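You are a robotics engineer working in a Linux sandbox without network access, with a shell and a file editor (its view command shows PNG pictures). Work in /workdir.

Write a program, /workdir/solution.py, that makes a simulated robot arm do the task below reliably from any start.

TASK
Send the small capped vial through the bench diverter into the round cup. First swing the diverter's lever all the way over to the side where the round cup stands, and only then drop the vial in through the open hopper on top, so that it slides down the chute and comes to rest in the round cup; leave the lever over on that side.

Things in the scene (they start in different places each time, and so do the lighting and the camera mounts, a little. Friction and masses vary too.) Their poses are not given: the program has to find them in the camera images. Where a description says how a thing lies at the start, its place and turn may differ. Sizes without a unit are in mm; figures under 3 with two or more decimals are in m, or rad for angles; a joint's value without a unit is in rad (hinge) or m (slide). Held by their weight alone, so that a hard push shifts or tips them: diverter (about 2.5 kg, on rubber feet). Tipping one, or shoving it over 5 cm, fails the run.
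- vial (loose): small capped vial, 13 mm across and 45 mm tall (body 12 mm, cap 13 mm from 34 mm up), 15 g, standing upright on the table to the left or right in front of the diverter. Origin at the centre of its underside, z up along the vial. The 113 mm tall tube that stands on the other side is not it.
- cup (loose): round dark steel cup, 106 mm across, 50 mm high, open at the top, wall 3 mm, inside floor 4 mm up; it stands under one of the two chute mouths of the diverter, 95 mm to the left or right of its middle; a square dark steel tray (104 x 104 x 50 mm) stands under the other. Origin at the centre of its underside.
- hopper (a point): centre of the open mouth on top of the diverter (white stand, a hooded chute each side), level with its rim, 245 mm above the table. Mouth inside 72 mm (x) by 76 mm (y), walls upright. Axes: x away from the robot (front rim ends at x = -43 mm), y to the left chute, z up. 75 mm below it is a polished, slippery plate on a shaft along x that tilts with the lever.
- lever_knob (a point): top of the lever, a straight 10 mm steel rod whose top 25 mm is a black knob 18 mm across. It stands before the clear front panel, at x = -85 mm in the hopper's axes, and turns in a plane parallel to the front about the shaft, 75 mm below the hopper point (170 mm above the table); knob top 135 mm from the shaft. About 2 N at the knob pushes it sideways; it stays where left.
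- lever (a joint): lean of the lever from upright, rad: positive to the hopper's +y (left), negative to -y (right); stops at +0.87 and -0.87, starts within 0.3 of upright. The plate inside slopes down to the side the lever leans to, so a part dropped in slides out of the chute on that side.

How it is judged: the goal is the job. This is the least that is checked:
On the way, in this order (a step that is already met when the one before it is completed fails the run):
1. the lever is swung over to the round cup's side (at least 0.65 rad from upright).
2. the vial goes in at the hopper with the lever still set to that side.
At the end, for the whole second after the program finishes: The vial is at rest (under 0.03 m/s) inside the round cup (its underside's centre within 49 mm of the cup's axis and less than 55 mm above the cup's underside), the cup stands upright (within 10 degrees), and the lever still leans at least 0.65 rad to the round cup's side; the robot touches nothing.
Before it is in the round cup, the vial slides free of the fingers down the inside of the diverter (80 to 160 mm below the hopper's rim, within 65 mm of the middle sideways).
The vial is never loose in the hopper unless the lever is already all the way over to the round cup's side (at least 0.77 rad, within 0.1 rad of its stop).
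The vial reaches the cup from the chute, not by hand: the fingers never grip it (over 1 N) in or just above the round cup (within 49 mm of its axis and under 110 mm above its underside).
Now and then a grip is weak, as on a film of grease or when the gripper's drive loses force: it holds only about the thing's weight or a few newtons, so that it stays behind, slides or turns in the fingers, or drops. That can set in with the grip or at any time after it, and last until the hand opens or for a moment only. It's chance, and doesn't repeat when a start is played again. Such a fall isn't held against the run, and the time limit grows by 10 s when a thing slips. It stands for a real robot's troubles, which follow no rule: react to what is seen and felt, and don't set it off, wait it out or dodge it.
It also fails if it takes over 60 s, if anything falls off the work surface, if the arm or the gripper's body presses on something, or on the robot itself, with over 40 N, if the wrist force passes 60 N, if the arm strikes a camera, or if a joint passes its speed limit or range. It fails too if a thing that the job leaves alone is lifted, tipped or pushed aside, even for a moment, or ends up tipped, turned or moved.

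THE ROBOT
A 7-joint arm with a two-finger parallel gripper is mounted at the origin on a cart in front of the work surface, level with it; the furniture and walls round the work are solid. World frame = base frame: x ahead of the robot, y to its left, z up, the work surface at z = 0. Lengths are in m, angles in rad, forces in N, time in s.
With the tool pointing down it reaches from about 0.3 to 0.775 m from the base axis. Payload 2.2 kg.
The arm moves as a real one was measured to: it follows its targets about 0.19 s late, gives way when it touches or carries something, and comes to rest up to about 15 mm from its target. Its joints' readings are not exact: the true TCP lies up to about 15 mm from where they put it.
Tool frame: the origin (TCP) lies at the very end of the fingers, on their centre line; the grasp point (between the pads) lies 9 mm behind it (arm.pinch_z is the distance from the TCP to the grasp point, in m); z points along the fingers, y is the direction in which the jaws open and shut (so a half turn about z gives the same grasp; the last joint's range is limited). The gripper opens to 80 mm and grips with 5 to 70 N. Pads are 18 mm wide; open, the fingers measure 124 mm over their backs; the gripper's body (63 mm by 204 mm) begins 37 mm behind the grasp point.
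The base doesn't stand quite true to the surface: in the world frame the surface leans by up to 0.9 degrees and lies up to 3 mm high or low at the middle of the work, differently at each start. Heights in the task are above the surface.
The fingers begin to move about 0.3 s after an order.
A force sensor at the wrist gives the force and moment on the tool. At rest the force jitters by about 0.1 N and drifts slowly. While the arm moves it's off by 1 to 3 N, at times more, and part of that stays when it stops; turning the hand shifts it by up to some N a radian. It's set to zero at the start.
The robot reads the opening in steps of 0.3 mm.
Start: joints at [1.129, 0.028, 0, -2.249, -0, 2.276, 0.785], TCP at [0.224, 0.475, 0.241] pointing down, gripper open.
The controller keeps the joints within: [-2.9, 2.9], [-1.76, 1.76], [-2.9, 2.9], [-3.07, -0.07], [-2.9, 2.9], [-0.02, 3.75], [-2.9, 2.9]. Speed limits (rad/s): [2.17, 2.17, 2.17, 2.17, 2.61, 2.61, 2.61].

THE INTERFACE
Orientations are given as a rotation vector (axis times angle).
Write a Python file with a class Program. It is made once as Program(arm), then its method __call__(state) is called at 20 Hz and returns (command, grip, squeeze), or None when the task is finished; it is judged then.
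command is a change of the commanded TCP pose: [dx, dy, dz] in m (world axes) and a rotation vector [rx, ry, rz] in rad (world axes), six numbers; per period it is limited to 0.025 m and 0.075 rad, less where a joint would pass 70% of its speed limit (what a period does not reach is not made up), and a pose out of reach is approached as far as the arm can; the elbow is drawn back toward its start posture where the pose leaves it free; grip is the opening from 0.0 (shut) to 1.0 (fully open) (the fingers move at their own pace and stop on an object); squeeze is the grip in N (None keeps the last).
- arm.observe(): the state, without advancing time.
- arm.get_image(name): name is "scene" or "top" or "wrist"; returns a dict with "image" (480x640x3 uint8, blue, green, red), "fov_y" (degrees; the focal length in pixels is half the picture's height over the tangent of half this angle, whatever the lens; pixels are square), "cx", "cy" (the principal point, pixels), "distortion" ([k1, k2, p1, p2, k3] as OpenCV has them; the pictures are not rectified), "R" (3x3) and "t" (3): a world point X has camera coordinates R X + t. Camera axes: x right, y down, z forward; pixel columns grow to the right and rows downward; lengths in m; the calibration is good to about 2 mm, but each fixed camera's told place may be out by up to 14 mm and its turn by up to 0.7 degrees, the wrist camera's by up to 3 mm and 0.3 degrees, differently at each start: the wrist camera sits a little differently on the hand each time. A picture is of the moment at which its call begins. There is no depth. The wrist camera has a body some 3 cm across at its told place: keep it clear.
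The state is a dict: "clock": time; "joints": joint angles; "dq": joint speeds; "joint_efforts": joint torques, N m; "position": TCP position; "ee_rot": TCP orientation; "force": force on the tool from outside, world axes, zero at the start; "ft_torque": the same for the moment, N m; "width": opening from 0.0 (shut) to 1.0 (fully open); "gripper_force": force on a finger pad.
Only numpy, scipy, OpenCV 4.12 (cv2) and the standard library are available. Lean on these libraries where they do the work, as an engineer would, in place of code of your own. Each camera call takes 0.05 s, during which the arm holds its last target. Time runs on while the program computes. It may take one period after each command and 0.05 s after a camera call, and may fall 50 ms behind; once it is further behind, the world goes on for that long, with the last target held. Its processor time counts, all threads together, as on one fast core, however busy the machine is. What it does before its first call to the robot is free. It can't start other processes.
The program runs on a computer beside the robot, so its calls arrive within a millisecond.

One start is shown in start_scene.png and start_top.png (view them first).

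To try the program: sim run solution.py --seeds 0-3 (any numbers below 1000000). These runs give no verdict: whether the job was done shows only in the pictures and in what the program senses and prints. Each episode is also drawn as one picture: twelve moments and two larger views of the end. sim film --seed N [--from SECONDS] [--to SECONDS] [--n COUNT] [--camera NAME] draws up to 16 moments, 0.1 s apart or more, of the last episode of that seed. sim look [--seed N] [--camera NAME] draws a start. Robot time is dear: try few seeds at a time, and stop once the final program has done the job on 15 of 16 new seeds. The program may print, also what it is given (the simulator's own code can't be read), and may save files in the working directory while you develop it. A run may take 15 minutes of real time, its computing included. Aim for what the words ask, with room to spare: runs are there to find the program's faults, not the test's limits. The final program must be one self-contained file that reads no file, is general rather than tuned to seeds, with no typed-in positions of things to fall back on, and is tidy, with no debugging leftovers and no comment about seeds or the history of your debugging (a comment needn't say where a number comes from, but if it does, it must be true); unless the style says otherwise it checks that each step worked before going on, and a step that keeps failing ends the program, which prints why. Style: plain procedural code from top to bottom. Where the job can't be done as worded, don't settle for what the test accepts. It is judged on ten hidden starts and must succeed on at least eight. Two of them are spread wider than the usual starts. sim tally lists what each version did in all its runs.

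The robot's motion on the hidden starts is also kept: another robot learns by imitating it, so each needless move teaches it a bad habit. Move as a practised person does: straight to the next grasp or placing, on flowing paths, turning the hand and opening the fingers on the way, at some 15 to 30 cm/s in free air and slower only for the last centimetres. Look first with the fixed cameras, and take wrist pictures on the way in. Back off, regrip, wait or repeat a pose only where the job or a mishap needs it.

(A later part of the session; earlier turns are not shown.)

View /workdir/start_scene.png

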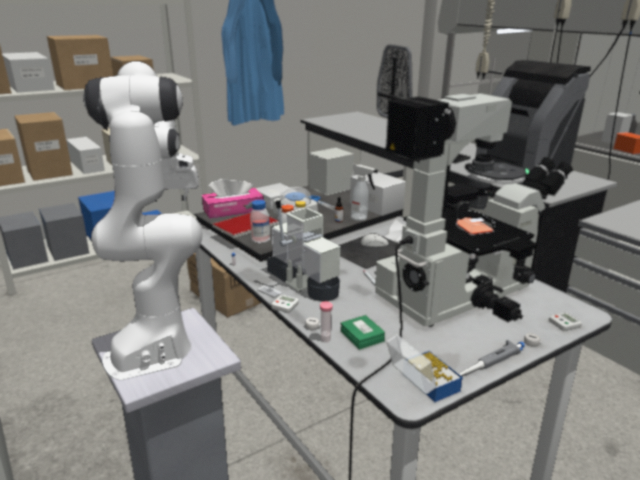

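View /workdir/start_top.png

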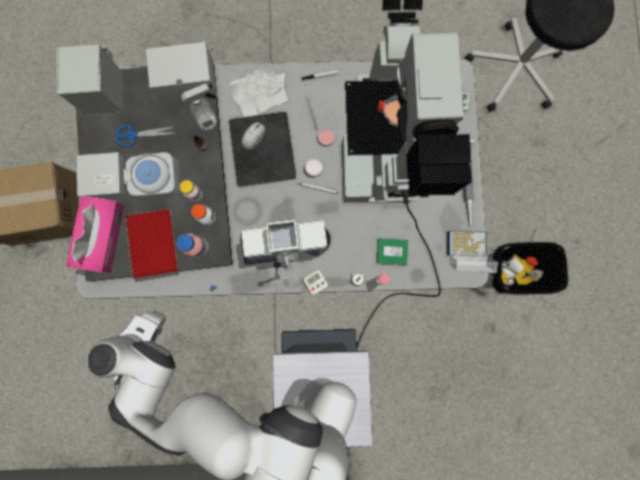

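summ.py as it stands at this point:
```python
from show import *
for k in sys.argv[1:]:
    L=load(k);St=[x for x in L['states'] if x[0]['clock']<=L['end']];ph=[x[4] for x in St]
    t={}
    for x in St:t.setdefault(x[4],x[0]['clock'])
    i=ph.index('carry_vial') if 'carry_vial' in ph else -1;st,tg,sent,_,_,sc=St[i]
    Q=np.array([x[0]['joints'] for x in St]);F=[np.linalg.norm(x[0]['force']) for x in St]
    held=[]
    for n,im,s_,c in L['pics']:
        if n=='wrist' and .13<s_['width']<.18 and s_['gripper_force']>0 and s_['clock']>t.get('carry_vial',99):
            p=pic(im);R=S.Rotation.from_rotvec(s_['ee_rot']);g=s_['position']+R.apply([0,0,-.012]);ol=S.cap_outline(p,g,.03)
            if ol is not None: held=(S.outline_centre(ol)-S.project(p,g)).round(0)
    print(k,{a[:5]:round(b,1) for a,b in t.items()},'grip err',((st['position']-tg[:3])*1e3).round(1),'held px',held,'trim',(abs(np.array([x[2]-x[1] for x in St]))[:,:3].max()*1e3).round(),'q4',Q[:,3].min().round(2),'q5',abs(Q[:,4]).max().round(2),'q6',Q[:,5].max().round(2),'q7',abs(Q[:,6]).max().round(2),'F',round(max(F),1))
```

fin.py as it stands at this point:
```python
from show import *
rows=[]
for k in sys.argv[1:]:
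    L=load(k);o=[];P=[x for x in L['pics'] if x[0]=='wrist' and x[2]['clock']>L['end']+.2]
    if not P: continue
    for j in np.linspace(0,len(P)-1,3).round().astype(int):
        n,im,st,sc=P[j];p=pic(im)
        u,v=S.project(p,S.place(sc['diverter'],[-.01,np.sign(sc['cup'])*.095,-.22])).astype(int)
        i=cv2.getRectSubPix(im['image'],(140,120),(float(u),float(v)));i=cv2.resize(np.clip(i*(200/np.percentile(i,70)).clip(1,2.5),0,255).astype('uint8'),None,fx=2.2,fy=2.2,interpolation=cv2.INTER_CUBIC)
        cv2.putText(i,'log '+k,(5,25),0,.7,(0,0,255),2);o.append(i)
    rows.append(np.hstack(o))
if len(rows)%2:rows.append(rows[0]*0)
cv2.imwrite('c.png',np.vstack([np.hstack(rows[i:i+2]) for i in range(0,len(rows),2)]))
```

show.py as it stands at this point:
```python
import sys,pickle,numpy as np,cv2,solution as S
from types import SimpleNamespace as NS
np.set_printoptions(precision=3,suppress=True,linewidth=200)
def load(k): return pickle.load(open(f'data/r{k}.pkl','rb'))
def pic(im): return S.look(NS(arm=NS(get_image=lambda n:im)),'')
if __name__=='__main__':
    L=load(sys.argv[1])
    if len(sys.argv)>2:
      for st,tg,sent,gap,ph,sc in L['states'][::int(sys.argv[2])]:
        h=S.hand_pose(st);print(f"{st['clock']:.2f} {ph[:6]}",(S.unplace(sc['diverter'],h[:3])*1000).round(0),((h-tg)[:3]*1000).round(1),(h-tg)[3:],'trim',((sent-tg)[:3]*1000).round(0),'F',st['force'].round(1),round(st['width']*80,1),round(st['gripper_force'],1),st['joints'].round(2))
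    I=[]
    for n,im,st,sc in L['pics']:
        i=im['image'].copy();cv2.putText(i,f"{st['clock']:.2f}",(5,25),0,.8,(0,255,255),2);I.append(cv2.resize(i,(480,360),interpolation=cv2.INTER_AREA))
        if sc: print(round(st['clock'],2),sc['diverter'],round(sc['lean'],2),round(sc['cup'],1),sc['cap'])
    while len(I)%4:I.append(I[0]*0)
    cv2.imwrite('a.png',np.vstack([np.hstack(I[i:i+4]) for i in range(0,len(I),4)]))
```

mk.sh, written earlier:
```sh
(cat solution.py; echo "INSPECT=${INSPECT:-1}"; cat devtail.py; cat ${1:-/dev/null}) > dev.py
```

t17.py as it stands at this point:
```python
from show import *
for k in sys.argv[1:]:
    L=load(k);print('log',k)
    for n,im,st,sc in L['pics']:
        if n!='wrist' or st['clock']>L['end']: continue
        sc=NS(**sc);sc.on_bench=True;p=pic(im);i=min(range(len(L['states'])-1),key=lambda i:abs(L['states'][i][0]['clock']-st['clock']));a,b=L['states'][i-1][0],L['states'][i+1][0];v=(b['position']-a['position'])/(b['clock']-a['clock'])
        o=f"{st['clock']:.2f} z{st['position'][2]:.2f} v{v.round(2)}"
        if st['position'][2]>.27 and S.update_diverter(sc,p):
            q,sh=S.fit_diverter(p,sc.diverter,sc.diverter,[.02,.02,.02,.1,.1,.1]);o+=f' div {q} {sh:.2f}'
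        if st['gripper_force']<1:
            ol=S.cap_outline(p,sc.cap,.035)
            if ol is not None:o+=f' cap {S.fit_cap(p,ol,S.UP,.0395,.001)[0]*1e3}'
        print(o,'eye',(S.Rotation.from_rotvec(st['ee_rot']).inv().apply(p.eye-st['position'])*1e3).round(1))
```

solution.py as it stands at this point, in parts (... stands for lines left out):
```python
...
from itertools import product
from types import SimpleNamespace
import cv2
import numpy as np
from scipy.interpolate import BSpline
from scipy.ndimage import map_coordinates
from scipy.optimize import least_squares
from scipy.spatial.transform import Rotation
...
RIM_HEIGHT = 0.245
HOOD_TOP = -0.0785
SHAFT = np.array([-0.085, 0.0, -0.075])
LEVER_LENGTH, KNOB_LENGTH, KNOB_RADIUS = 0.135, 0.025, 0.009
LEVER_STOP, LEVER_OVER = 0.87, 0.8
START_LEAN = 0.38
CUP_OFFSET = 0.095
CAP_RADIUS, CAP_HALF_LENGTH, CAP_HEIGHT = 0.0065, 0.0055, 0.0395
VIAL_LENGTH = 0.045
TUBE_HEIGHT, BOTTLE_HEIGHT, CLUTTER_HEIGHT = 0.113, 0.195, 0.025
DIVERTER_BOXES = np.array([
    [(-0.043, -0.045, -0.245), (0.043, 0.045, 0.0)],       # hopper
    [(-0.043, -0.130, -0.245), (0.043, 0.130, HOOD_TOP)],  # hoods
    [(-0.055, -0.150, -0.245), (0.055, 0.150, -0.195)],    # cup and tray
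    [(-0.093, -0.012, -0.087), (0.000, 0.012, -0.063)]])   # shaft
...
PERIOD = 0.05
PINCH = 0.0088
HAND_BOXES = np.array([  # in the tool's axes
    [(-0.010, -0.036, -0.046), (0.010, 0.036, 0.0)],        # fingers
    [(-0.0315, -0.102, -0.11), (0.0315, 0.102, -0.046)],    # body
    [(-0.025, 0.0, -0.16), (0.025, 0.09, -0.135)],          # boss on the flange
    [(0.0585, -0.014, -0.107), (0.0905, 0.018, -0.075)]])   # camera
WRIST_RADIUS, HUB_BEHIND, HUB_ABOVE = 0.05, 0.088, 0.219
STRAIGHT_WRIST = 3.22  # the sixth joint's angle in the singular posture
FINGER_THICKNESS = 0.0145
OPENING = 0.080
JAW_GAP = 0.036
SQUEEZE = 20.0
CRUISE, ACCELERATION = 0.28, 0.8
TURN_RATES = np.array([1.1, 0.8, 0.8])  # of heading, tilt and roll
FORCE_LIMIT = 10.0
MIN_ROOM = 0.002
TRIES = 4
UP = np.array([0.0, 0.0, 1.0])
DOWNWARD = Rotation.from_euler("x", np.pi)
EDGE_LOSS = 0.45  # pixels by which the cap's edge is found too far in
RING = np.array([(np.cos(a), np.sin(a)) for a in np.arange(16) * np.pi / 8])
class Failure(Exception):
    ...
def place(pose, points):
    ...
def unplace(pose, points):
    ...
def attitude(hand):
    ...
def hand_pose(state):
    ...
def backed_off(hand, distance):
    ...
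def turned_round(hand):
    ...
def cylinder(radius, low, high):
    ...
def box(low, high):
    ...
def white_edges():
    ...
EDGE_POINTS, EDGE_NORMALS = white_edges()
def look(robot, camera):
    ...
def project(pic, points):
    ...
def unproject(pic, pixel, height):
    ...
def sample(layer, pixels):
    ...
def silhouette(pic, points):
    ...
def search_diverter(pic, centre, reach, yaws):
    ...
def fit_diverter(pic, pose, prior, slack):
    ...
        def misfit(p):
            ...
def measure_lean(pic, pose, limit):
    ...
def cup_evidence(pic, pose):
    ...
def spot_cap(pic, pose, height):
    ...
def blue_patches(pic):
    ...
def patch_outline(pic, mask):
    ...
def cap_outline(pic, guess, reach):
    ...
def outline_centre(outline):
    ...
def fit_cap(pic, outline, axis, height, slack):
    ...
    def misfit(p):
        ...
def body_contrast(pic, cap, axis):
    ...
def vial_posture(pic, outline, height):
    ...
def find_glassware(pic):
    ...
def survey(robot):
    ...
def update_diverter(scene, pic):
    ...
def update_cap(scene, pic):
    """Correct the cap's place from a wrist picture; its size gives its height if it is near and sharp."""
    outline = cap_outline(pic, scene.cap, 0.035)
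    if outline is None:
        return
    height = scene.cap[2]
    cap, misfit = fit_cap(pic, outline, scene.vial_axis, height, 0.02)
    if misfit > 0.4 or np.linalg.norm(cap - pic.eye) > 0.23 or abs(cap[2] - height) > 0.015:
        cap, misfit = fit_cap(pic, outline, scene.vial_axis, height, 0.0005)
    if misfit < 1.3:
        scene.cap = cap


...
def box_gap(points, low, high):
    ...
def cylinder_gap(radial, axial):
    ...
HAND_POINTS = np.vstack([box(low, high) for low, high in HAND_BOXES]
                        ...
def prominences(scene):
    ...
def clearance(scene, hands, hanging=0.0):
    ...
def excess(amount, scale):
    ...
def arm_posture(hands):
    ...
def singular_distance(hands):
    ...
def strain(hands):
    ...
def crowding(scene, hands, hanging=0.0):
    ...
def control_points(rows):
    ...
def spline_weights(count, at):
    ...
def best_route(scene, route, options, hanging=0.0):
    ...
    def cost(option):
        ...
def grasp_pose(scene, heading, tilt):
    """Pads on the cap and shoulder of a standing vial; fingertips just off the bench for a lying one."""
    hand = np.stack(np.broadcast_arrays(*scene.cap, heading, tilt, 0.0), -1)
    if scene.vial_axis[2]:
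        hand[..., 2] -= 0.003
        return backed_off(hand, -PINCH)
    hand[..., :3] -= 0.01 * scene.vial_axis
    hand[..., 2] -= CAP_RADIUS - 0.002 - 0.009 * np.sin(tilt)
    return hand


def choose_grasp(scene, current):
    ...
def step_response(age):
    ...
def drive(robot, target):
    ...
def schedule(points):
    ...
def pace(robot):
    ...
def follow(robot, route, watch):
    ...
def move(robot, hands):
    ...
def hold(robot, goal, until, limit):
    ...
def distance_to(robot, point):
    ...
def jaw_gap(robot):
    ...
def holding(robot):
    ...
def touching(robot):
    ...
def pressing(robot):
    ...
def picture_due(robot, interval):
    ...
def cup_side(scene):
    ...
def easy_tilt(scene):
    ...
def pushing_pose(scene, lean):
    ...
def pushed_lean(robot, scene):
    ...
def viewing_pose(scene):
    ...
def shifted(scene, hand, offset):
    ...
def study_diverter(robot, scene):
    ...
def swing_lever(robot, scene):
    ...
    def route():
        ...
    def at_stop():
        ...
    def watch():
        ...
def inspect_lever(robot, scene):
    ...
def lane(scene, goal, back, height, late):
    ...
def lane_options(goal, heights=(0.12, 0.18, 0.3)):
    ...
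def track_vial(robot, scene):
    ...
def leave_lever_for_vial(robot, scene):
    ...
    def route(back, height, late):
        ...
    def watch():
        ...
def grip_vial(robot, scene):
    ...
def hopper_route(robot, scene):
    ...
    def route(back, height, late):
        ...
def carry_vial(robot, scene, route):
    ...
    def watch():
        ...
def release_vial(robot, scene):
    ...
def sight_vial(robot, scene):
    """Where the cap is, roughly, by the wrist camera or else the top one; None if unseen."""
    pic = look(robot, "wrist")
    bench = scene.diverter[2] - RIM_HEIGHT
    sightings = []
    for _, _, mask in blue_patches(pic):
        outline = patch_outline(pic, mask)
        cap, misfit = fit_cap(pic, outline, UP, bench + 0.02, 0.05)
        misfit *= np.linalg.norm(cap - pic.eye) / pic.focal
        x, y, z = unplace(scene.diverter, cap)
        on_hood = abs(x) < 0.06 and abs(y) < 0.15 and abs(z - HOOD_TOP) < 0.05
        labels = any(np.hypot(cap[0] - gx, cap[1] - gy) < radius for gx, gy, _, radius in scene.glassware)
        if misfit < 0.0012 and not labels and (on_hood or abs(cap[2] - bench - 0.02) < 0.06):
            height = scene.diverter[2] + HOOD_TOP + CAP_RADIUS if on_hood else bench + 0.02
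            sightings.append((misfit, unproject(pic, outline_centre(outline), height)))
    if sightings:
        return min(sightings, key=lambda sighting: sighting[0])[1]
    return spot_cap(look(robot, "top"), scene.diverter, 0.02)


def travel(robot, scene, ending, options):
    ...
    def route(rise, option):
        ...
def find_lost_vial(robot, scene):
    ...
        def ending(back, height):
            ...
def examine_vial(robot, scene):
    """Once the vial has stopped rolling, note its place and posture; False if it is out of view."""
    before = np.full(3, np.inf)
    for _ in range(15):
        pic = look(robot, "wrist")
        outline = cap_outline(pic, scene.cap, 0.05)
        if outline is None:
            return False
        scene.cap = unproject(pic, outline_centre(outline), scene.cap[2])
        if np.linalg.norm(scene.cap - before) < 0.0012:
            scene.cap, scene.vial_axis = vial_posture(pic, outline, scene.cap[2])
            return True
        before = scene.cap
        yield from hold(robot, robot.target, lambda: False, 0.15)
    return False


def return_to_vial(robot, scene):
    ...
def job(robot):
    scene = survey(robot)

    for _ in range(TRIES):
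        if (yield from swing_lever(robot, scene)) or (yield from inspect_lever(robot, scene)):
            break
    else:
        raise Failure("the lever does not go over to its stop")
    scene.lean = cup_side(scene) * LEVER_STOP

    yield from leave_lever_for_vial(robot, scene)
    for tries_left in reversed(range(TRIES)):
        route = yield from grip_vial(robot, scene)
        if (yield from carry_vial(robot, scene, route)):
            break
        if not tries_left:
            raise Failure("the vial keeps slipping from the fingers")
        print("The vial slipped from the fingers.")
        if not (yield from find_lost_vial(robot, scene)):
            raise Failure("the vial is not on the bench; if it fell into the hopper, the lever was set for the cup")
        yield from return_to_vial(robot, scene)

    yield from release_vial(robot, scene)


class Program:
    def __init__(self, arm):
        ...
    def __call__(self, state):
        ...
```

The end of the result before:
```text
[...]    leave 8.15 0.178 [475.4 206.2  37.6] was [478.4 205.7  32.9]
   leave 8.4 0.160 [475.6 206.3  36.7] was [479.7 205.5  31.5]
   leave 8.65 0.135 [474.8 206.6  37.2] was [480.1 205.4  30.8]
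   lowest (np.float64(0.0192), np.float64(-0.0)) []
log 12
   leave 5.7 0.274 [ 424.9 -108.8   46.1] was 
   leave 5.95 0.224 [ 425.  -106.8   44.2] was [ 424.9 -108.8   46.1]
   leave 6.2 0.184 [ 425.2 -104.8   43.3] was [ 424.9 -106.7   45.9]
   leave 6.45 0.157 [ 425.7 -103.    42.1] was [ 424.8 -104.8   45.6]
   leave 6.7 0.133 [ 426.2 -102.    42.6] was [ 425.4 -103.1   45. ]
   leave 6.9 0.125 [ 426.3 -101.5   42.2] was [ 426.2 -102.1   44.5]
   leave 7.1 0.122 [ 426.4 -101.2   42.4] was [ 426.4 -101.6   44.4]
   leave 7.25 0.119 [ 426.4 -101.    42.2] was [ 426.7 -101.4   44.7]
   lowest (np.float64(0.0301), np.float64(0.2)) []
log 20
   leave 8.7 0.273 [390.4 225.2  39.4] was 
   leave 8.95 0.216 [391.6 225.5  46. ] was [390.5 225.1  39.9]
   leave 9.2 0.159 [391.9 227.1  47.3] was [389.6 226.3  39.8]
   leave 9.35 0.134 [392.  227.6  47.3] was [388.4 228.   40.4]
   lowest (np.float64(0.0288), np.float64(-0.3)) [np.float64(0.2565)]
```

```bash
cd /workdir && sed -i 's/CAP_RADIUS - 0.002 - 0.009 \* np.sin(tilt)/CAP_RADIUS - 0.001 - 0.009 * np.sin(tilt)/' solution.py; grep -n "on_bench\|resting_height" solution.py; sh mk.sh; sim run dev.py --seeds 100; sh mk.sh d2.py; sim run dev.py --seeds 24;  python3 summ.py 21 22; python3 fin.py 21 22
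```

View /workdir/c.png

```text
seed 100: ran (19.8 s)
  peaks (forces smoothed over 0.04 s; joint_speed as a share of its limit): {'wrist_N': 5.5, 'joint_speed': 0.48}
  printed:
    lever True 0.88 2.23 cup 6.2
    grasp (array([2.9916, 0.42  ]), np.float64(0.008500593288299023)) vial [-0.0802  0.1503 -0.2055]
    END at 13.85
    log 21
seed 100 drawn, picture: /workdir/pics/film_28_100.png
1 run
seed 24: ran (29.42 s, 0.23 s of it while the program computed)
  peaks (forces smoothed over 0.04 s; joint_speed as a share of its limit): {'wrist_N': 5.4, 'joint_speed': 0.64}
  printed:
    lever True 0.867 2.58 cup 5.7
    grasp (array([3.1416, 0.36  ]), np.float64(0.01882400035851809)) vial [-0.1046  0.1156 -0.2055]
    test drop 11.4
    The vial slipped from the fingers.
    grasp (array([3.2916, 0.42  ]), np.float64(0.007463274554574399)) vial [-0.0918  0.0517 -0.2233]
    posture (array([0.4178, 0.167 , 0.021 ]), array([1., 0., 0.]))
    grasp (array([3.3416, 0.36  ]), np.float64(0.019008143988288477)) vial [-0.1037  0.0625 -0.2248]
    The vial slipped from the fingers.
    posture (array([0.4167, 0.1625, 0.0239]), array([0.9848, 0.1736, 0.    ]))
    grasp (array([3.3161, 0.36  ]), np.float64(0.021546587309119618)) vial [-0.1047  0.0581 -0.2218]
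    The vial slipped from the fingers.
    posture (array([0.4164, 0.1619, 0.0244]), array([0.9848, 0.1736, 0.    ]))
    grasp (array([3.3161, 0.36  ]), np.float64(0.022012347480225812)) vial [-0.105   0.0575 -0.2214]
    Stopped: the vial keeps slipping from the fingers.
    END at 28.025
    log 22
seed 24 drawn, picture: /workdir/pics/film_29_24.png
1 run
21 {'swing': 0.0, 'leave': 4.5, 'grip_': 9.2, 'carry': 9.8, 'relea': 12.7, '': 13.8} grip err [ 4.   0.9 -2.5] held px [] trim 15.0 q4 -2.75 q5 0.18 q6 3.31 q7 2.11 F 5.8
22 {'swing': 0.0, 'leave': 4.2, 'grip_': 9.6, 'carry': 10.2, 'find_': 12.0, 'retur': 14.3, '': 28.0} grip err [ 2.8  0.9 -4. ] held px [] trim 15.0 q4 -2.98 q5 0.43 q6 3.56 q7 2.39 F 6.3
```

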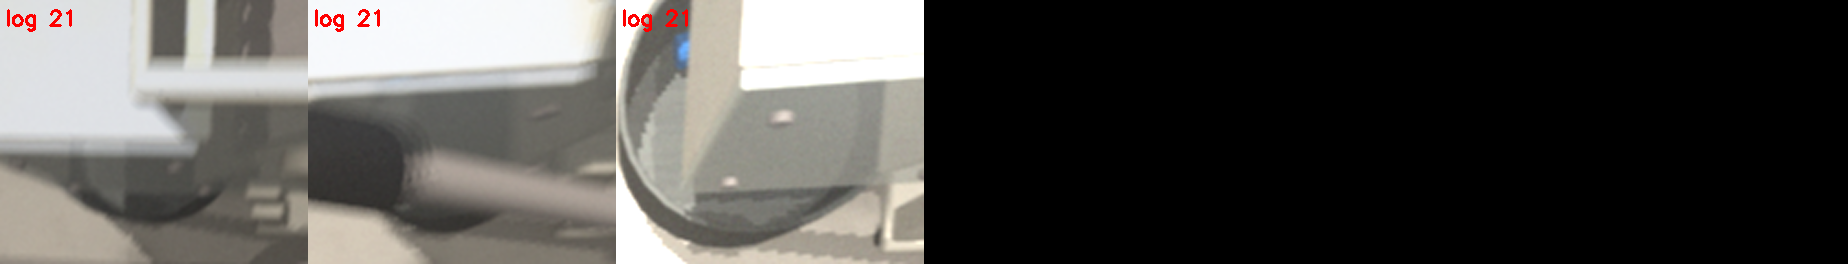

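```bash
cd /workdir && python3 - <<'E'
from show import *
L=load(22);I=[]
for n,im,st,sc in L['pics']:
    if n=='wrist' and 8.5<st['clock']<22:
        p=pic(im);sc=NS(**sc);i=im['image'].copy();u=S.project(p,sc.cap);cv2.circle(i,tuple(u.astype(int)),3,(0,0,255),-1)
        ol=S.cap_outline(p,sc.cap,.035);o=''
        if ol is not None:
            c2,m2=S.fit_cap(p,ol,sc.vial_axis,sc.cap[2],.05);o=f'{sc.cap} free {c2} {m2:.2f}'
        print(round(st['clock'],2),st['position'],o)
        cv2.putText(i,f"{st['clock']:.2f}",(165,205),0,.8,(0,255,255),2);I.append(i[180:,160:480])
while len(I)%6:I.append(I[0]*0)
cv2.imwrite('a.png',np.vstack([np.hstack(I[i:i+6]) for i in range(0,len(I),6)]))
for st,tg,sent,gap,ph,sc in L['states']:
    if ph=='grip_vial' and 14<st['clock']<20: print(round(st['clock'],2),st['position'],tg,sc['cap'],round(st['width']*80,1),st['gripper_force'],st['force'])
E
```

View /workdir/a.png

```text
8.7 [0.37  0.214 0.124] [0.41  0.229 0.042] free [0.41  0.23  0.042] 0.13
8.95 [0.378 0.216 0.112] [0.41  0.23  0.042] free [0.409 0.23  0.042] 0.11
9.15 [0.391 0.215 0.094] [0.409 0.23  0.042] free [0.409 0.23  0.042] 0.13
9.3 [0.399 0.219 0.073] [0.409 0.23  0.042] free [0.409 0.23  0.042] 0.13
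12.65 [0.414 0.148 0.308] 
14.1 [0.39  0.142 0.105] [0.43  0.156 0.023] free [0.418 0.167 0.021] 0.99
14.15 [0.392 0.143 0.102] [0.417 0.166 0.023] free [0.425 0.169 0.014] 1.23
14.3 [0.395 0.144 0.099] [0.417 0.166 0.023] free [0.417 0.167 0.022] 1.06
14.47 [0.396 0.145 0.098] [0.418 0.167 0.021] free [0.418 0.167 0.021] 0.81
14.57 [0.396 0.145 0.099] [0.418 0.167 0.021] free [0.418 0.167 0.021] 1.02
14.82 [0.394 0.143 0.096] [0.418 0.167 0.021] free [0.419 0.167 0.02 ] 0.84
15.07 [0.38  0.138 0.088] [0.418 0.167 0.021] free [0.416 0.166 0.023] 0.96
15.32 [0.368 0.139 0.089] [0.418 0.166 0.021] free [0.418 0.166 0.022] 0.90
15.57 [0.353 0.141 0.089] [0.418 0.166 0.021] free [0.414 0.165 0.024] 0.84
15.82 [0.352 0.141 0.089] [0.418 0.166 0.021] free [0.416 0.165 0.023] 0.94
16.07 [0.358 0.148 0.093] [0.418 0.166 0.021] free [0.414 0.166 0.025] 0.81
16.32 [0.363 0.155 0.089] [0.418 0.167 0.021] free [0.419 0.167 0.021] 1.02
16.57 [0.373 0.152 0.085] [0.418 0.167 0.021] free [0.415 0.167 0.023] 0.87
16.82 [0.384 0.153 0.08 ] [0.418 0.168 0.021] free [0.418 0.167 0.021] 1.07
17.02 [0.389 0.157 0.07 ] [0.417 0.167 0.021] free [0.418 0.168 0.02 ] 0.96
17.18 [0.394 0.161 0.057] [0.417 0.167 0.021] free [0.418 0.168 0.019] 1.11
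17.32 [0.398 0.164 0.044] [0.415 0.168 0.021] free [0.417 0.168 0.019] 1.28
19.93 [0.387 0.16  0.076] [0.414 0.167 0.021] free [0.419 0.163 0.022] 1.12
19.98 [0.385 0.159 0.078] [0.418 0.163 0.023] free [0.417 0.163 0.024] 1.02
20.12 [0.382 0.158 0.08 ] [0.418 0.163 0.023] free [0.418 0.163 0.023] 1.13
20.18 [0.381 0.157 0.08 ] [0.417 0.163 0.024] free [0.417 0.163 0.024] 0.99
20.38 [0.379 0.157 0.078] [0.417 0.163 0.024] free [0.415 0.162 0.025] 1.15
20.62 [0.367 0.15  0.072] [0.416 0.163 0.024] free [0.415 0.161 0.025] 1.02
20.88 [0.354 0.143 0.08 ] [0.416 0.162 0.024] free [0.419 0.161 0.024] 0.97
21.12 [0.351 0.141 0.09 ] [0.418 0.161 0.024] free [0.412 0.159 0.03 ] 1.03
21.38 [0.362 0.144 0.096] [0.419 0.161 0.024] free [0.414 0.16  0.03 ] 0.84
21.62 [0.375 0.15  0.094] [0.419 0.161 0.024] free [0.421 0.163 0.022] 0.85
21.88 [0.382 0.148 0.075] [0.419 0.162 0.024] free [0.424 0.163 0.019] 1.01
17.82 [0.404 0.166 0.02 ] [0.404 0.167 0.019 3.342 0.36  0.   ] [0.414 0.167 0.021] 36.0 0.0 [ 0.622 -0.141 -0.02 ]
17.88 [0.404 0.167 0.019] [0.404 0.167 0.019 3.342 0.36  0.   ] [0.414 0.167 0.021] 36.0 0.0 [ 0.485 -0.31  -0.252]
17.93 [0.404 0.167 0.018] [0.404 0.167 0.019 3.342 0.36  0.   ] [0.414 0.167 0.021] 36.0 0.0 [ 0.441 -0.539 -0.127]
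17.98 [0.404 0.167 0.018] [0.404 0.167 0.019 3.342 0.36  0.   ] [0.414 0.167 0.021] 36.0 0.0 [ 0.623 -0.483 -0.123]
18.02 [0.404 0.168 0.018] [0.404 0.167 0.019 3.342 0.36  0.   ] [0.414 0.167 0.021] 36.0 0.0 [ 0.365 -0.364 -0.048]
18.07 [0.404 0.168 0.017] [0.404 0.167 0.019 3.342 0.36  0.   ] [0.414 0.167 0.021] 36.0 0.0 [ 0.298 -0.476 -0.149]
18.12 [0.404 0.168 0.017] [0.404 0.167 0.019 3.342 0.36  0.   ] [0.414 0.167 0.021] 36.0 0.0 [ 0.393 -0.237  0.039]
18.18 [0.405 0.168 0.017] [0.404 0.167 0.019 3.342 0.36  0.   ] [0.414 0.167 0.021] 33.9 0.0 [ 0.363 -0.329  0.039]
18.23 [0.405 0.168 0.017] [0.404 0.167 0.019 3.342 0.36  0.   ] [0.414 0.167 0.021] 29.9 0.0 [ 0.349 -0.118 -0.152]
18.27 [0.405 0.168 0.017] [0.404 0.167 0.019 3.342 0.36  0.   ] [0.414 0.167 0.021] 25.1 0.0 [ 0.339 -0.245  0.141]
18.32 [0.405 0.168 0.017] [0.404 0.167 0.019 3.342 0.36  0.   ] [0.414 0.167 0.021] 20.4 0.021013275836594403 [ 0.413 -0.202 -0.228]
18.38 [0.405 0.168 0.017] [0.404 0.167 0.019 3.342 0.36  0.   ] [0.414 0.167 0.021] 15.3 0.053284051828086376 [ 0.261 -0.229 -0.122]
```

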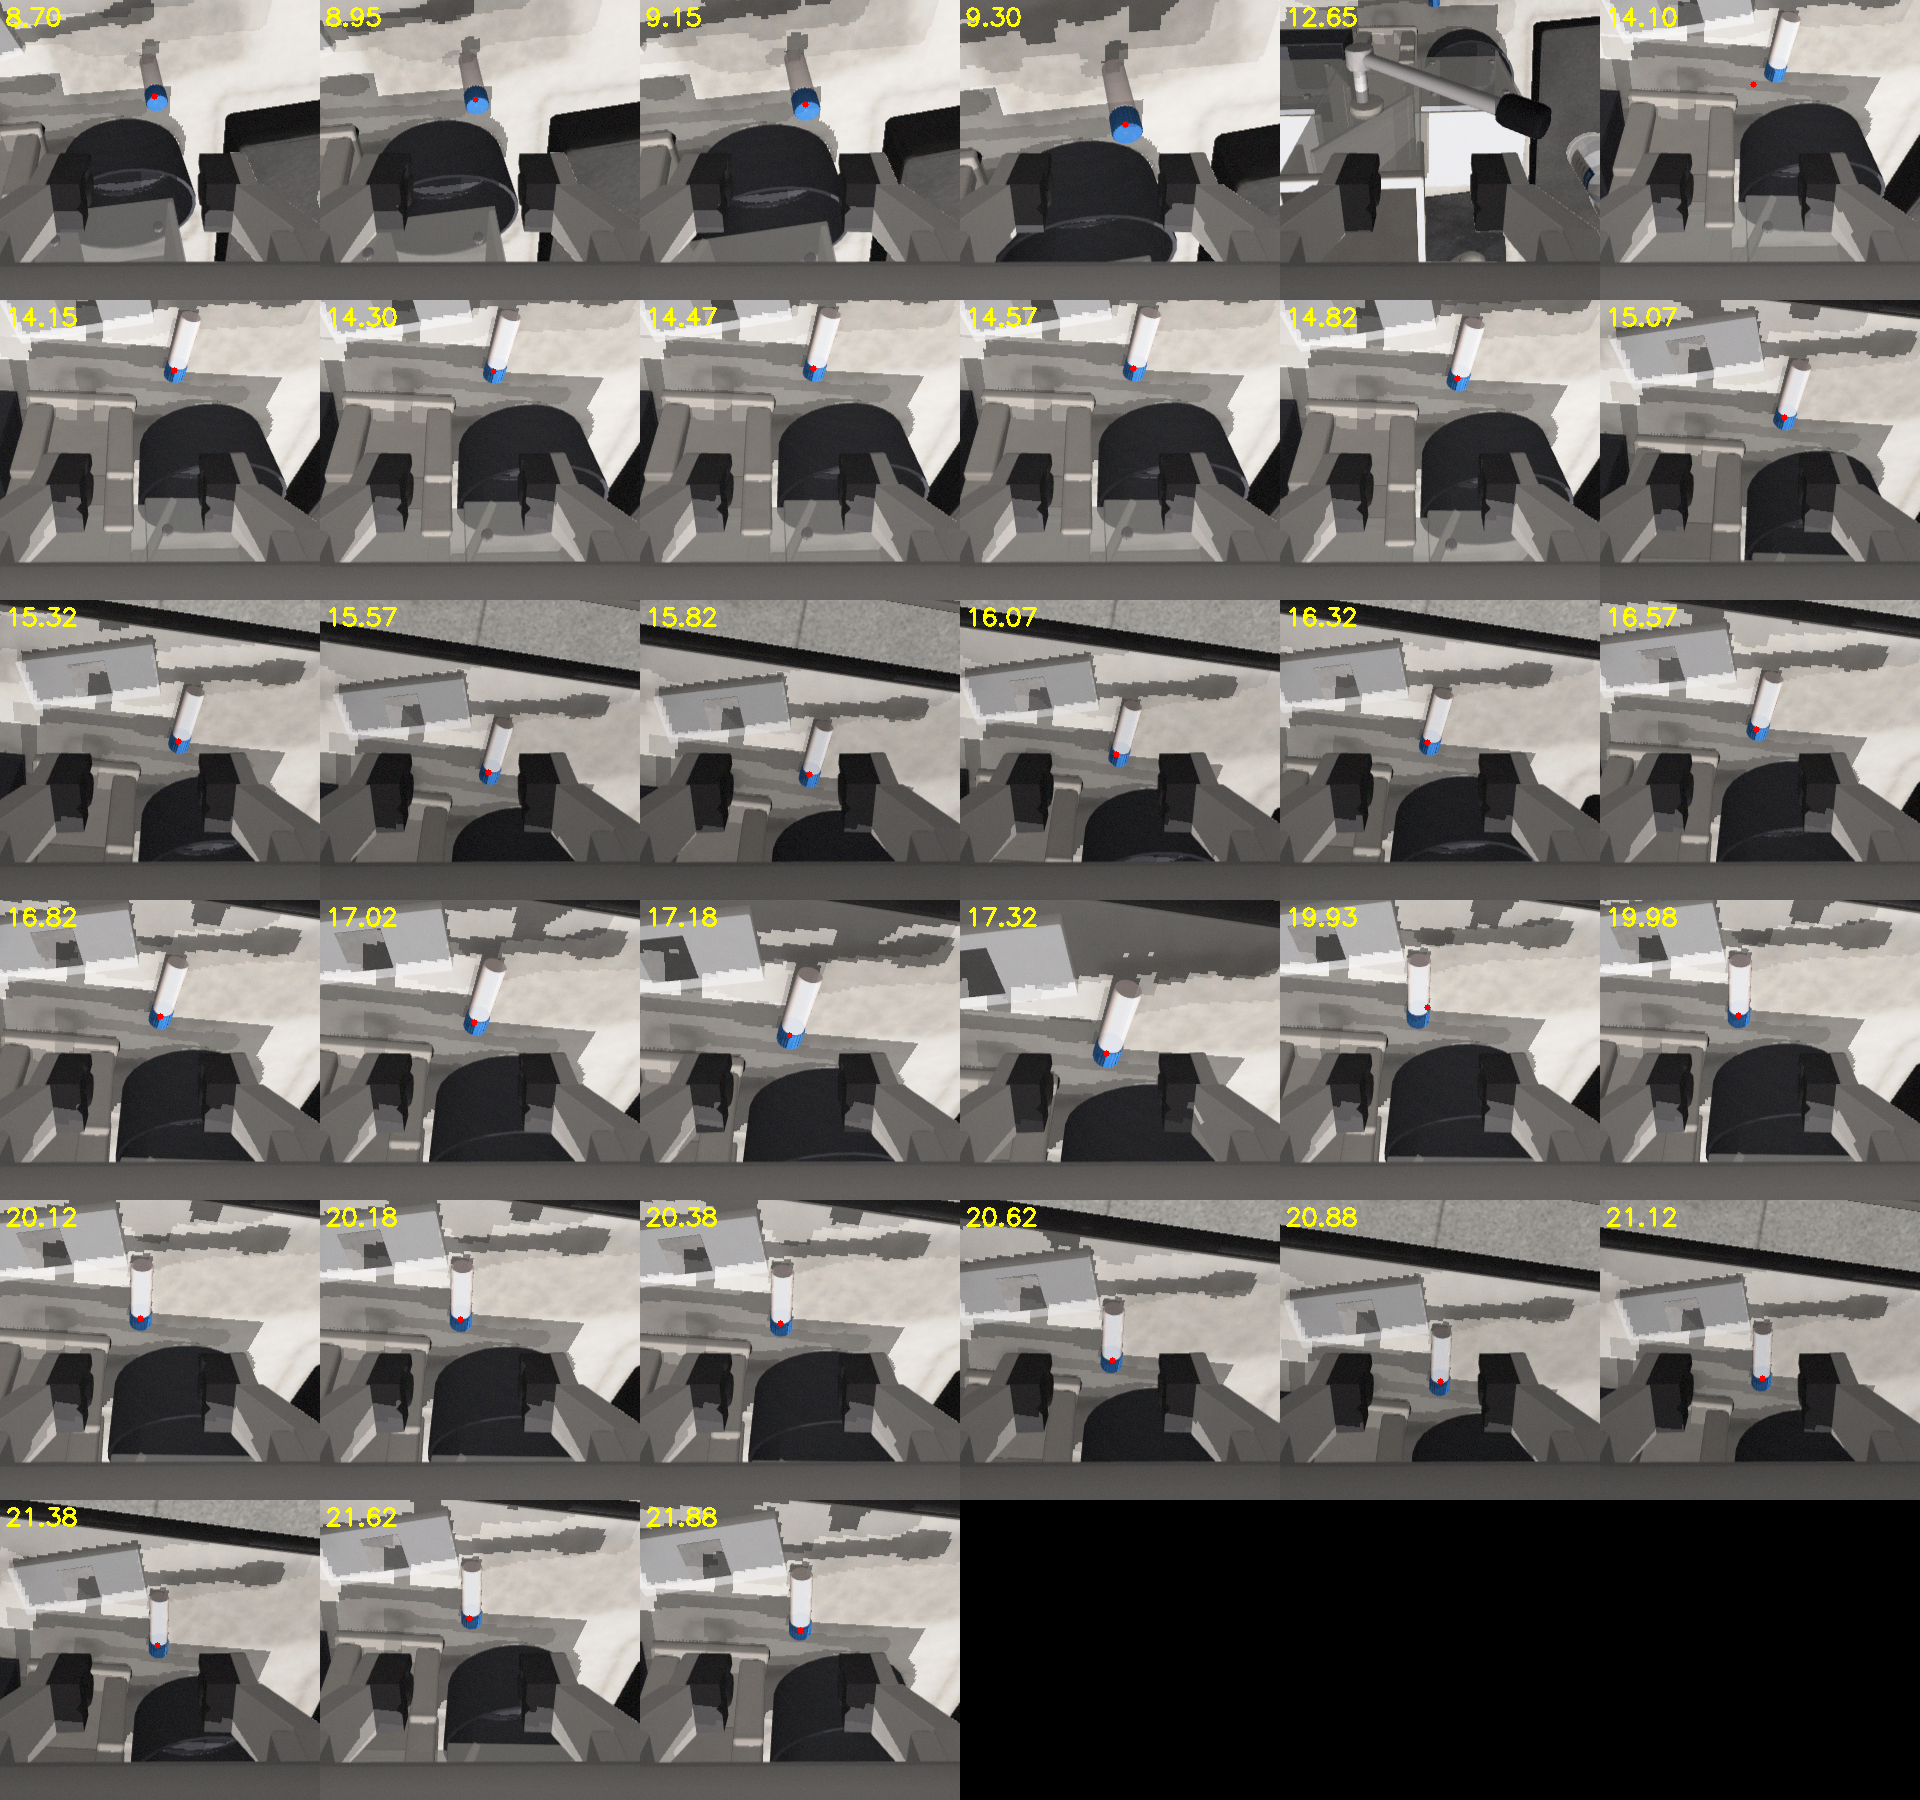

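```bash
cd /workdir && python3 - <<'E'
s=open('solution.py').read()
s=s.replace('''    """Correct the cap's place from a wrist picture; its size gives its height if it is near and sharp."""''','''    """Correct the cap's place from a wrist picture.

    Its size gives its height too, if the vial stands and is seen sharply from close by.
    """''')
s=s.replace('''    if misfit > 0.4 or np.linalg.norm(cap - pic.eye) > 0.23 or abs(cap[2] - height) > 0.015:
''','''    sharp = misfit < 0.4 and np.linalg.norm(cap - pic.eye) < 0.23 and abs(cap[2] - height) < 0.015
    if not (sharp and scene.vial_axis[2]):
''')
s=s.replace('''            scene.cap, scene.vial_axis = vial_posture(pic, outline, scene.cap[2])
''','''            scene.cap, scene.vial_axis = vial_posture(pic, outline, scene.cap[2])
            if not scene.vial_axis[2] and scene.cap[2] < scene.bench + 0.03:
                scene.cap = unproject(pic, project(pic, scene.cap), scene.bench + CAP_RADIUS)
''')
s=s.replace('''    bench = scene.diverter[2] - RIM_HEIGHT
    sightings = []''','''    low = scene.bench + CAP_HEIGHT / 2
    sightings = []''').replace("UP, bench + 0.02, 0.05)","UP, low, 0.05)").replace("abs(cap[2] - bench - 0.02) < 0.06","abs(cap[2] - low) < 0.06").replace("if on_hood else bench + 0.02","if on_hood else low")
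s=s.replace("labels = any(np.hypot","on_glassware = any(np.hypot").replace("and not labels and","and not on_glassware and")
s=s.replace('''    yield from leave_lever_for_vial(robot, scene)
    for tries''','''    yield from leave_lever_for_vial(robot, scene)
    scene.bench = scene.cap[2] - CAP_HEIGHT
    for tries''')
open('solution.py','w').write(s)
E
grep -n "bench" solution.py | cut -c1-140; awk 'length>118{print FNR": "length}' solution.py; sh mk.sh d2.py; sim run dev.py --seeds 24,25;  python3 summ.py 23 24; python3 fin.py 23 24
```

View /workdir/c.png

```text
246:    """The clearest blue spot of the cap's size on the bench round the diverter, or None."""
514:    """Pads on the cap and shoulder of a standing vial; fingertips just off the bench for a lying one."""
685:    """A pose from which the wrist camera sees the diverter, its lever and the bench before it."""
809:    """Shut the fingers as the hand arrives or meets the bench. Gives the route to the hopper."""
884:    low = scene.bench + CAP_HEIGHT / 2
957:            if not scene.vial_axis[2] and scene.cap[2] < scene.bench + 0.03:
958:                scene.cap = unproject(pic, project(pic, scene.cap), scene.bench + CAP_RADIUS)
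985:    scene.bench = scene.cap[2] - CAP_HEIGHT
994:            raise Failure("the vial is not on the bench; if it fell into the hopper, the lever was set for the cup")
seed 24: ran (27.62 s, 0.22 s of it while the program computed)
  peaks (forces smoothed over 0.04 s; joint_speed as a share of its limit): {'wrist_N': 8.5, 'joint_speed': 0.66}
  printed:
    lever True 0.867 2.6 cup 5.7
    grasp (array([3.1416, 0.36  ]), np.float64(0.018881249712683713)) vial [-0.1045  0.1155 -0.2055]
    test drop 11.35
    The vial slipped from the fingers.
    grasp (array([3.2916, 0.42  ]), np.float64(0.003971980370448597)) vial [-0.0819  0.0586 -0.224 ]
    posture (array([0.4252, 0.1734, 0.0231]), array([0.9848, 0.1736, 0.    ]))
    grasp (array([3.3161, 0.36  ]), np.float64(0.004283853147302753)) vial [-0.0829  0.0733 -0.2373]
    END at 21.5083
    log 24
seed 25: ran (27.45 s, 0.15 s of it while the program computed)
  peaks (forces smoothed over 0.04 s; joint_speed as a share of its limit): {'wrist_N': 12.14, 'joint_speed': 0.57}
  printed:
    lever True 0.87 3.84 cup 6.5
    grasp (array([-0.,  0.]), np.float64(0.03169100351044677)) vial [-0.113   0.2385 -0.2055]
    test drop 8.7917
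    The vial slipped from the fingers.
    grasp (array([2.8416, 0.36  ]), np.float64(0.0007062484786275885)) vial [-0.0598  0.1505 -0.2198]
    posture (array([0.4868, 0.162 , 0.0143]), array([ 0.766 , -0.6428, -0.    ]))
    grasp (array([2.4435, 0.12  ]), np.float64(0.00205370916975494)) vial [-0.0452  0.182  -0.2323]
    END at 21.5
    log 23
seed 24 drawn, picture: /workdir/pics/film_31_24.png
seed 25 drawn, picture: /workdir/pics/film_31_25.png
2 run
23 {'swing': 0.0, 'leave': 4.9, 'grip_': 7.4, 'carry': 8.0, 'find_': 9.4, 'retur': 14.4, 'relea': 20.4, '': 21.5} grip err [ 2.9  1.6 -1.8] held px [-4.  0.] trim 15.0 q4 -2.89 q5 0.34 q6 3.25 q7 2.36 F 12.6
24 {'swing': 0.0, 'leave': 4.2, 'grip_': 9.6, 'carry': 10.2, 'find_': 11.9, 'retur': 14.3, 'relea': 20.4, '': 21.5} grip err [ 2.8  1.  -4.1] held px [-4. -4.] trim 15.0 q4 -2.98 q5 0.43 q6 3.52 q7 2.17 F 10.9
```

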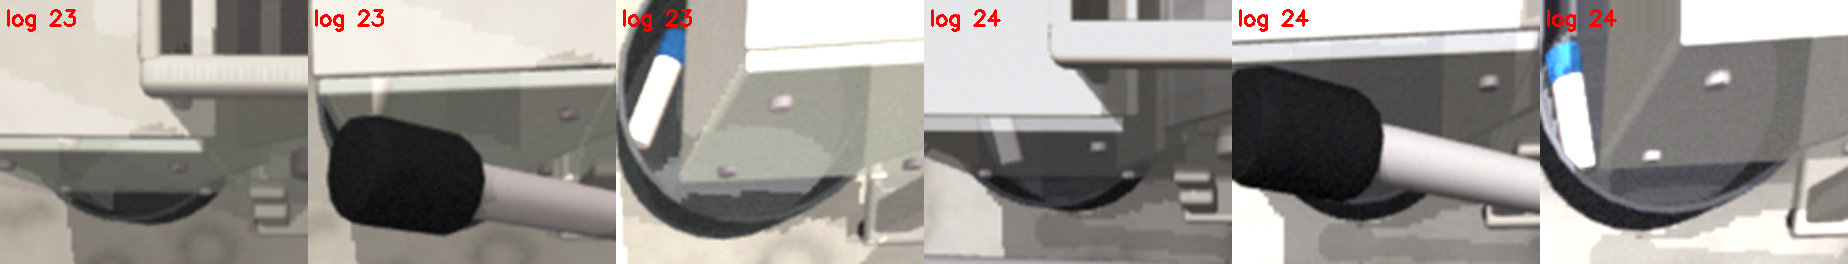

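```bash
cd /workdir && python3 - <<'E'
from show import *
for k in (23,16,24,13):
  L=load(k);t=[s[0]['clock'] for s in L['states'] if s[4].startswith('leave')][0];print('log',k)
  for st,tg,sent,gap,ph,sc in L['states']:
    if t-.6<st['clock']<t+.7:
        sc=NS(**sc);print(round(st['clock'],2),ph[:5],round(S.pushed_lean(NS(state=st),sc),3),'tg',round(S.pushed_lean(NS(state=dict(position=tg[:3])),sc),3),round(st['gripper_force'],2),st['force'].round(1))
E
```

```text
log 23
4.34 swing 0.517 tg 0.763 0.83 [-0.2 -0.8  2.7]
4.39 swing 0.566 tg 0.791 0.83 [ 0.5 -0.5  2.7]
4.44 swing 0.612 tg 0.815 0.83 [0.2 0.5 2.8]
4.49 swing 0.656 tg 0.836 0.83 [ 0.8 -0.4  2.7]
4.54 swing 0.696 tg 0.854 0.83 [0.4 0.7 2.6]
4.59 swing 0.733 tg 0.87 0.84 [0.1 0.4 2.5]
4.64 swing 0.765 tg 0.885 0.85 [-0.7  0.3  2.3]
4.69 swing 0.793 tg 0.896 0.86 [-0.6  0.6  2.6]
4.74 swing 0.817 tg 0.902 0.86 [-0.7  0.9  2.5]
4.79 swing 0.839 tg 0.909 0.86 [-0.7  0.9  2.6]
4.84 swing 0.858 tg 0.91 0.86 [-0.8  0.5  2.4]
4.89 leave 0.87 tg 0.87 3.84 [-3.3 -0.9  7.9]
4.94 leave 0.873 tg 0.86 2.99 [-3.2 -1.   6.4]
4.99 leave 0.873 tg 0.839 2.91 [-3.  -1.1  6. ]
5.04 leave 0.873 tg 0.807 3.05 [-3.3 -1.5  6.1]
5.09 leave 0.873 tg 0.773 2.86 [-3.  -1.5  5.5]
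5.14 leave 0.871 tg 0.745 2.34 [-3.  -1.7  4.2]
5.19 leave 0.865 tg 0.726 1.76 [-2.2 -1.4  2.4]
5.24 leave 0.858 tg 0.716 0.34 [ 0.  -0.   0.6]
5.29 leave 0.851 tg 0.715 0.0 [1.  0.  0.5]
5.34 leave 0.846 tg 0.721 0.0 [ 1.1  0.1 -0.6]
5.39 leave 0.84 tg 0.741 0.0 [ 1.4  0.4 -0.2]
5.44 leave 0.833 tg 0.775 0.0 [ 1.4 -0.2 -0.9]
5.49 leave 0.825 tg 0.824 0.0 [ 0.6 -0.8 -0.4]
5.54 leave 0.819 tg 0.891 0.0 [ 0.3 -0.3  0.4]
log 16
4.4 swing 0.61 tg 0.8 0.81 [2.7 1.1 1.1]
4.45 swing 0.646 tg 0.822 0.73 [2.1 1.  0.8]
4.5 swing 0.679 tg 0.842 0.65 [1.8 1.  1.2]
4.55 swing 0.709 tg 0.859 0.6 [1.8 1.8 1.4]
4.6 swing 0.736 tg 0.875 0.59 [1.9 1.1 0.7]
4.65 swing 0.76 tg 0.888 0.59 [1.1 1.2 1. ]
4.7 swing 0.782 tg 0.898 0.59 [1.6 1.  1.2]
4.75 swing 0.803 tg 0.904 0.67 [0.7 1.  1.4]
4.8 swing 0.823 tg 0.91 0.62 [1.5 1.5 1.5]
4.85 swing 0.842 tg 0.91 0.65 [1.  0.9 1.1]
4.9 swing 0.859 tg 0.91 0.72 [0.3 0.7 1.1]
4.95 leave 0.872 tg 0.872 2.78 [-1.6  1.2  5.3]
5.0 leave 0.874 tg 0.862 2.79 [-2.6  1.1  5.2]
5.05 leave 0.873 tg 0.841 2.75 [-2.7  1.   5.3]
5.1 leave 0.869 tg 0.806 2.37 [-2.6  1.1  4.5]
5.15 leave 0.865 tg 0.767 1.78 [-2.4  0.4  3.5]
5.2 leave 0.862 tg 0.739 1.04 [-1.7 -0.4  2.3]
5.25 leave 0.858 tg 0.723 0.27 [ 0.2 -0.3  0.8]
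5.3 leave 0.851 tg 0.719 0.0 [ 0.9 -0.6  0.5]
5.35 leave 0.839 tg 0.72 0.0 [ 1.3 -0.8  0.3]
5.4 leave 0.824 tg 0.72 0.0 [ 1.2 -0.5  0.4]
5.45 leave 0.81 tg 0.718 0.0 [ 1.4 -0.1  0.6]
5.5 leave 0.798 tg 0.714 0.0 [ 1.2 -0.1  0.8]
5.55 leave 0.788 tg 0.707 0.0 [ 0.7 -0.8  1.1]
5.6 leave 0.781 tg 0.697 0.0 [ 0.5 -1.   1.1]
log 24
3.6 swing 0.531 tg 0.762 1.0 [-2.1 -0.9  2.2]
3.65 swing 0.579 tg 0.79 1.0 [-2.1 -0.4  1.5]
3.7 swing 0.624 tg 0.814 1.0 [-2.2  0.3  1.6]
3.75 swing 0.666 tg 0.835 0.98 [-2.2  0.1  1.8]
3.8 swing 0.704 tg 0.853 0.87 [-0.8  0.   1.2]
3.85 swing 0.738 tg 0.87 0.99 [-1.6  0.4  2.3]
3.9 swing 0.767 tg 0.884 0.81 [-0.8 -0.1  1.7]
3.95 swing 0.793 tg 0.896 0.75 [-1.2  0.4  1.7]
4.0 swing 0.816 tg 0.902 0.74 [-1.4  0.2  1.2]
4.05 swing 0.836 tg 0.908 0.73 [-1.   0.1  1.4]
4.1 swing 0.854 tg 0.91 0.72 [-1.2  0.1  1.5]
4.15 leave 0.867 tg 0.867 2.6 [-3.2 -1.5  5.1]
4.2 leave 0.873 tg 0.858 2.24 [-3.1 -1.8  4.7]
4.25 leave 0.874 tg 0.837 1.95 [-3.  -1.5  3.6]
4.3 leave 0.873 tg 0.803 1.85 [-3.3 -2.4  3.5]
4.35 leave 0.872 tg 0.766 1.75 [-3.1 -2.3  3.3]
4.4 leave 0.872 tg 0.737 1.76 [-3.3 -2.1  3.2]
4.45 leave 0.87 tg 0.719 1.46 [-2.7 -2.1  1.7]
4.5 leave 0.865 tg 0.712 0.94 [-0.6 -2.1  0.3]
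4.55 leave 0.855 tg 0.712 0.29 [ 0.9 -0.7 -0. ]
4.6 leave 0.844 tg 0.716 0.0 [ 0.9  0.2 -0.1]
4.65 leave 0.834 tg 0.72 0.0 [ 0.1  0.8 -0.1]
4.7 leave 0.826 tg 0.726 0.0 [ 0.7  1.  -0.4]
4.75 leave 0.817 tg 0.732 0.0 [0.2 0.2 0. ]
4.8 leave 0.808 tg 0.74 0.0 [-0.   0.5  0.1]
4.85 leave 0.8 tg 0.748 0.0 [-0.3  0.5  0.3]
log 13
3.35 swing 0.531 tg 0.737 0.84 [-0.2  0.8  0.9]
3.4 swing 0.574 tg 0.762 0.76 [ 0.   1.3 -0. ]
3.45 swing 0.612 tg 0.786 0.72 [-0.1  1.5 -0.1]
3.5 swing 0.646 tg 0.809 0.71 [0.2 1.1 0.3]
3.55 swing 0.676 tg 0.829 0.69 [0.5 1.4 0.2]
3.6 swing 0.704 tg 0.848 0.69 [0.2 1.3 0.6]
3.65 swing 0.73 tg 0.864 0.68 [0.1 1.1 0.1]
3.7 swing 0.756 tg 0.879 0.69 [-0.   1.2  0.5]
3.75 swing 0.78 tg 0.893 0.75 [-0.8  1.3  1.2]
3.8 swing 0.804 tg 0.9 0.7 [-0.1  1.7  1. ]
3.85 swing 0.827 tg 0.906 0.69 [-0.4  1.7  0.9]
3.9 leave 0.847 tg 0.847 2.23 [-1.2  2.2  3.1]
3.95 leave 0.858 tg 0.837 2.29 [-1.9  1.8  4.1]
4.0 leave 0.864 tg 0.816 1.81 [-2.1  1.6  2.7]
4.05 leave 0.865 tg 0.781 1.6 [-1.8  1.1  2. ]
4.1 leave 0.86 tg 0.741 1.67 [-1.7  1.5  2.1]
4.15 leave 0.851 tg 0.713 1.74 [-2.1  1.9  2.3]
4.2 leave 0.838 tg 0.697 1.12 [-2.4  1.6  1.3]
4.25 leave 0.824 tg 0.693 0.0 [ 0.   0.1 -0.2]
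4.3 leave 0.811 tg 0.7 0.0 [ 0.7 -0.3 -0.1]
4.35 leave 0.799 tg 0.725 0.0 [ 0.4 -0.1 -0.2]
4.4 leave 0.789 tg 0.771 0.0 [ 0.3 -0.  -0.1]
4.45 leave 0.781 tg 0.838 0.0 [0.3 0.6 0.3]
4.5 leave 0.779 tg 0.924 0.0 [-0.5  1.   1.1]
4.55 leave 0.788 tg 1.023 0.0 [0.1 0.6 0.7]
```

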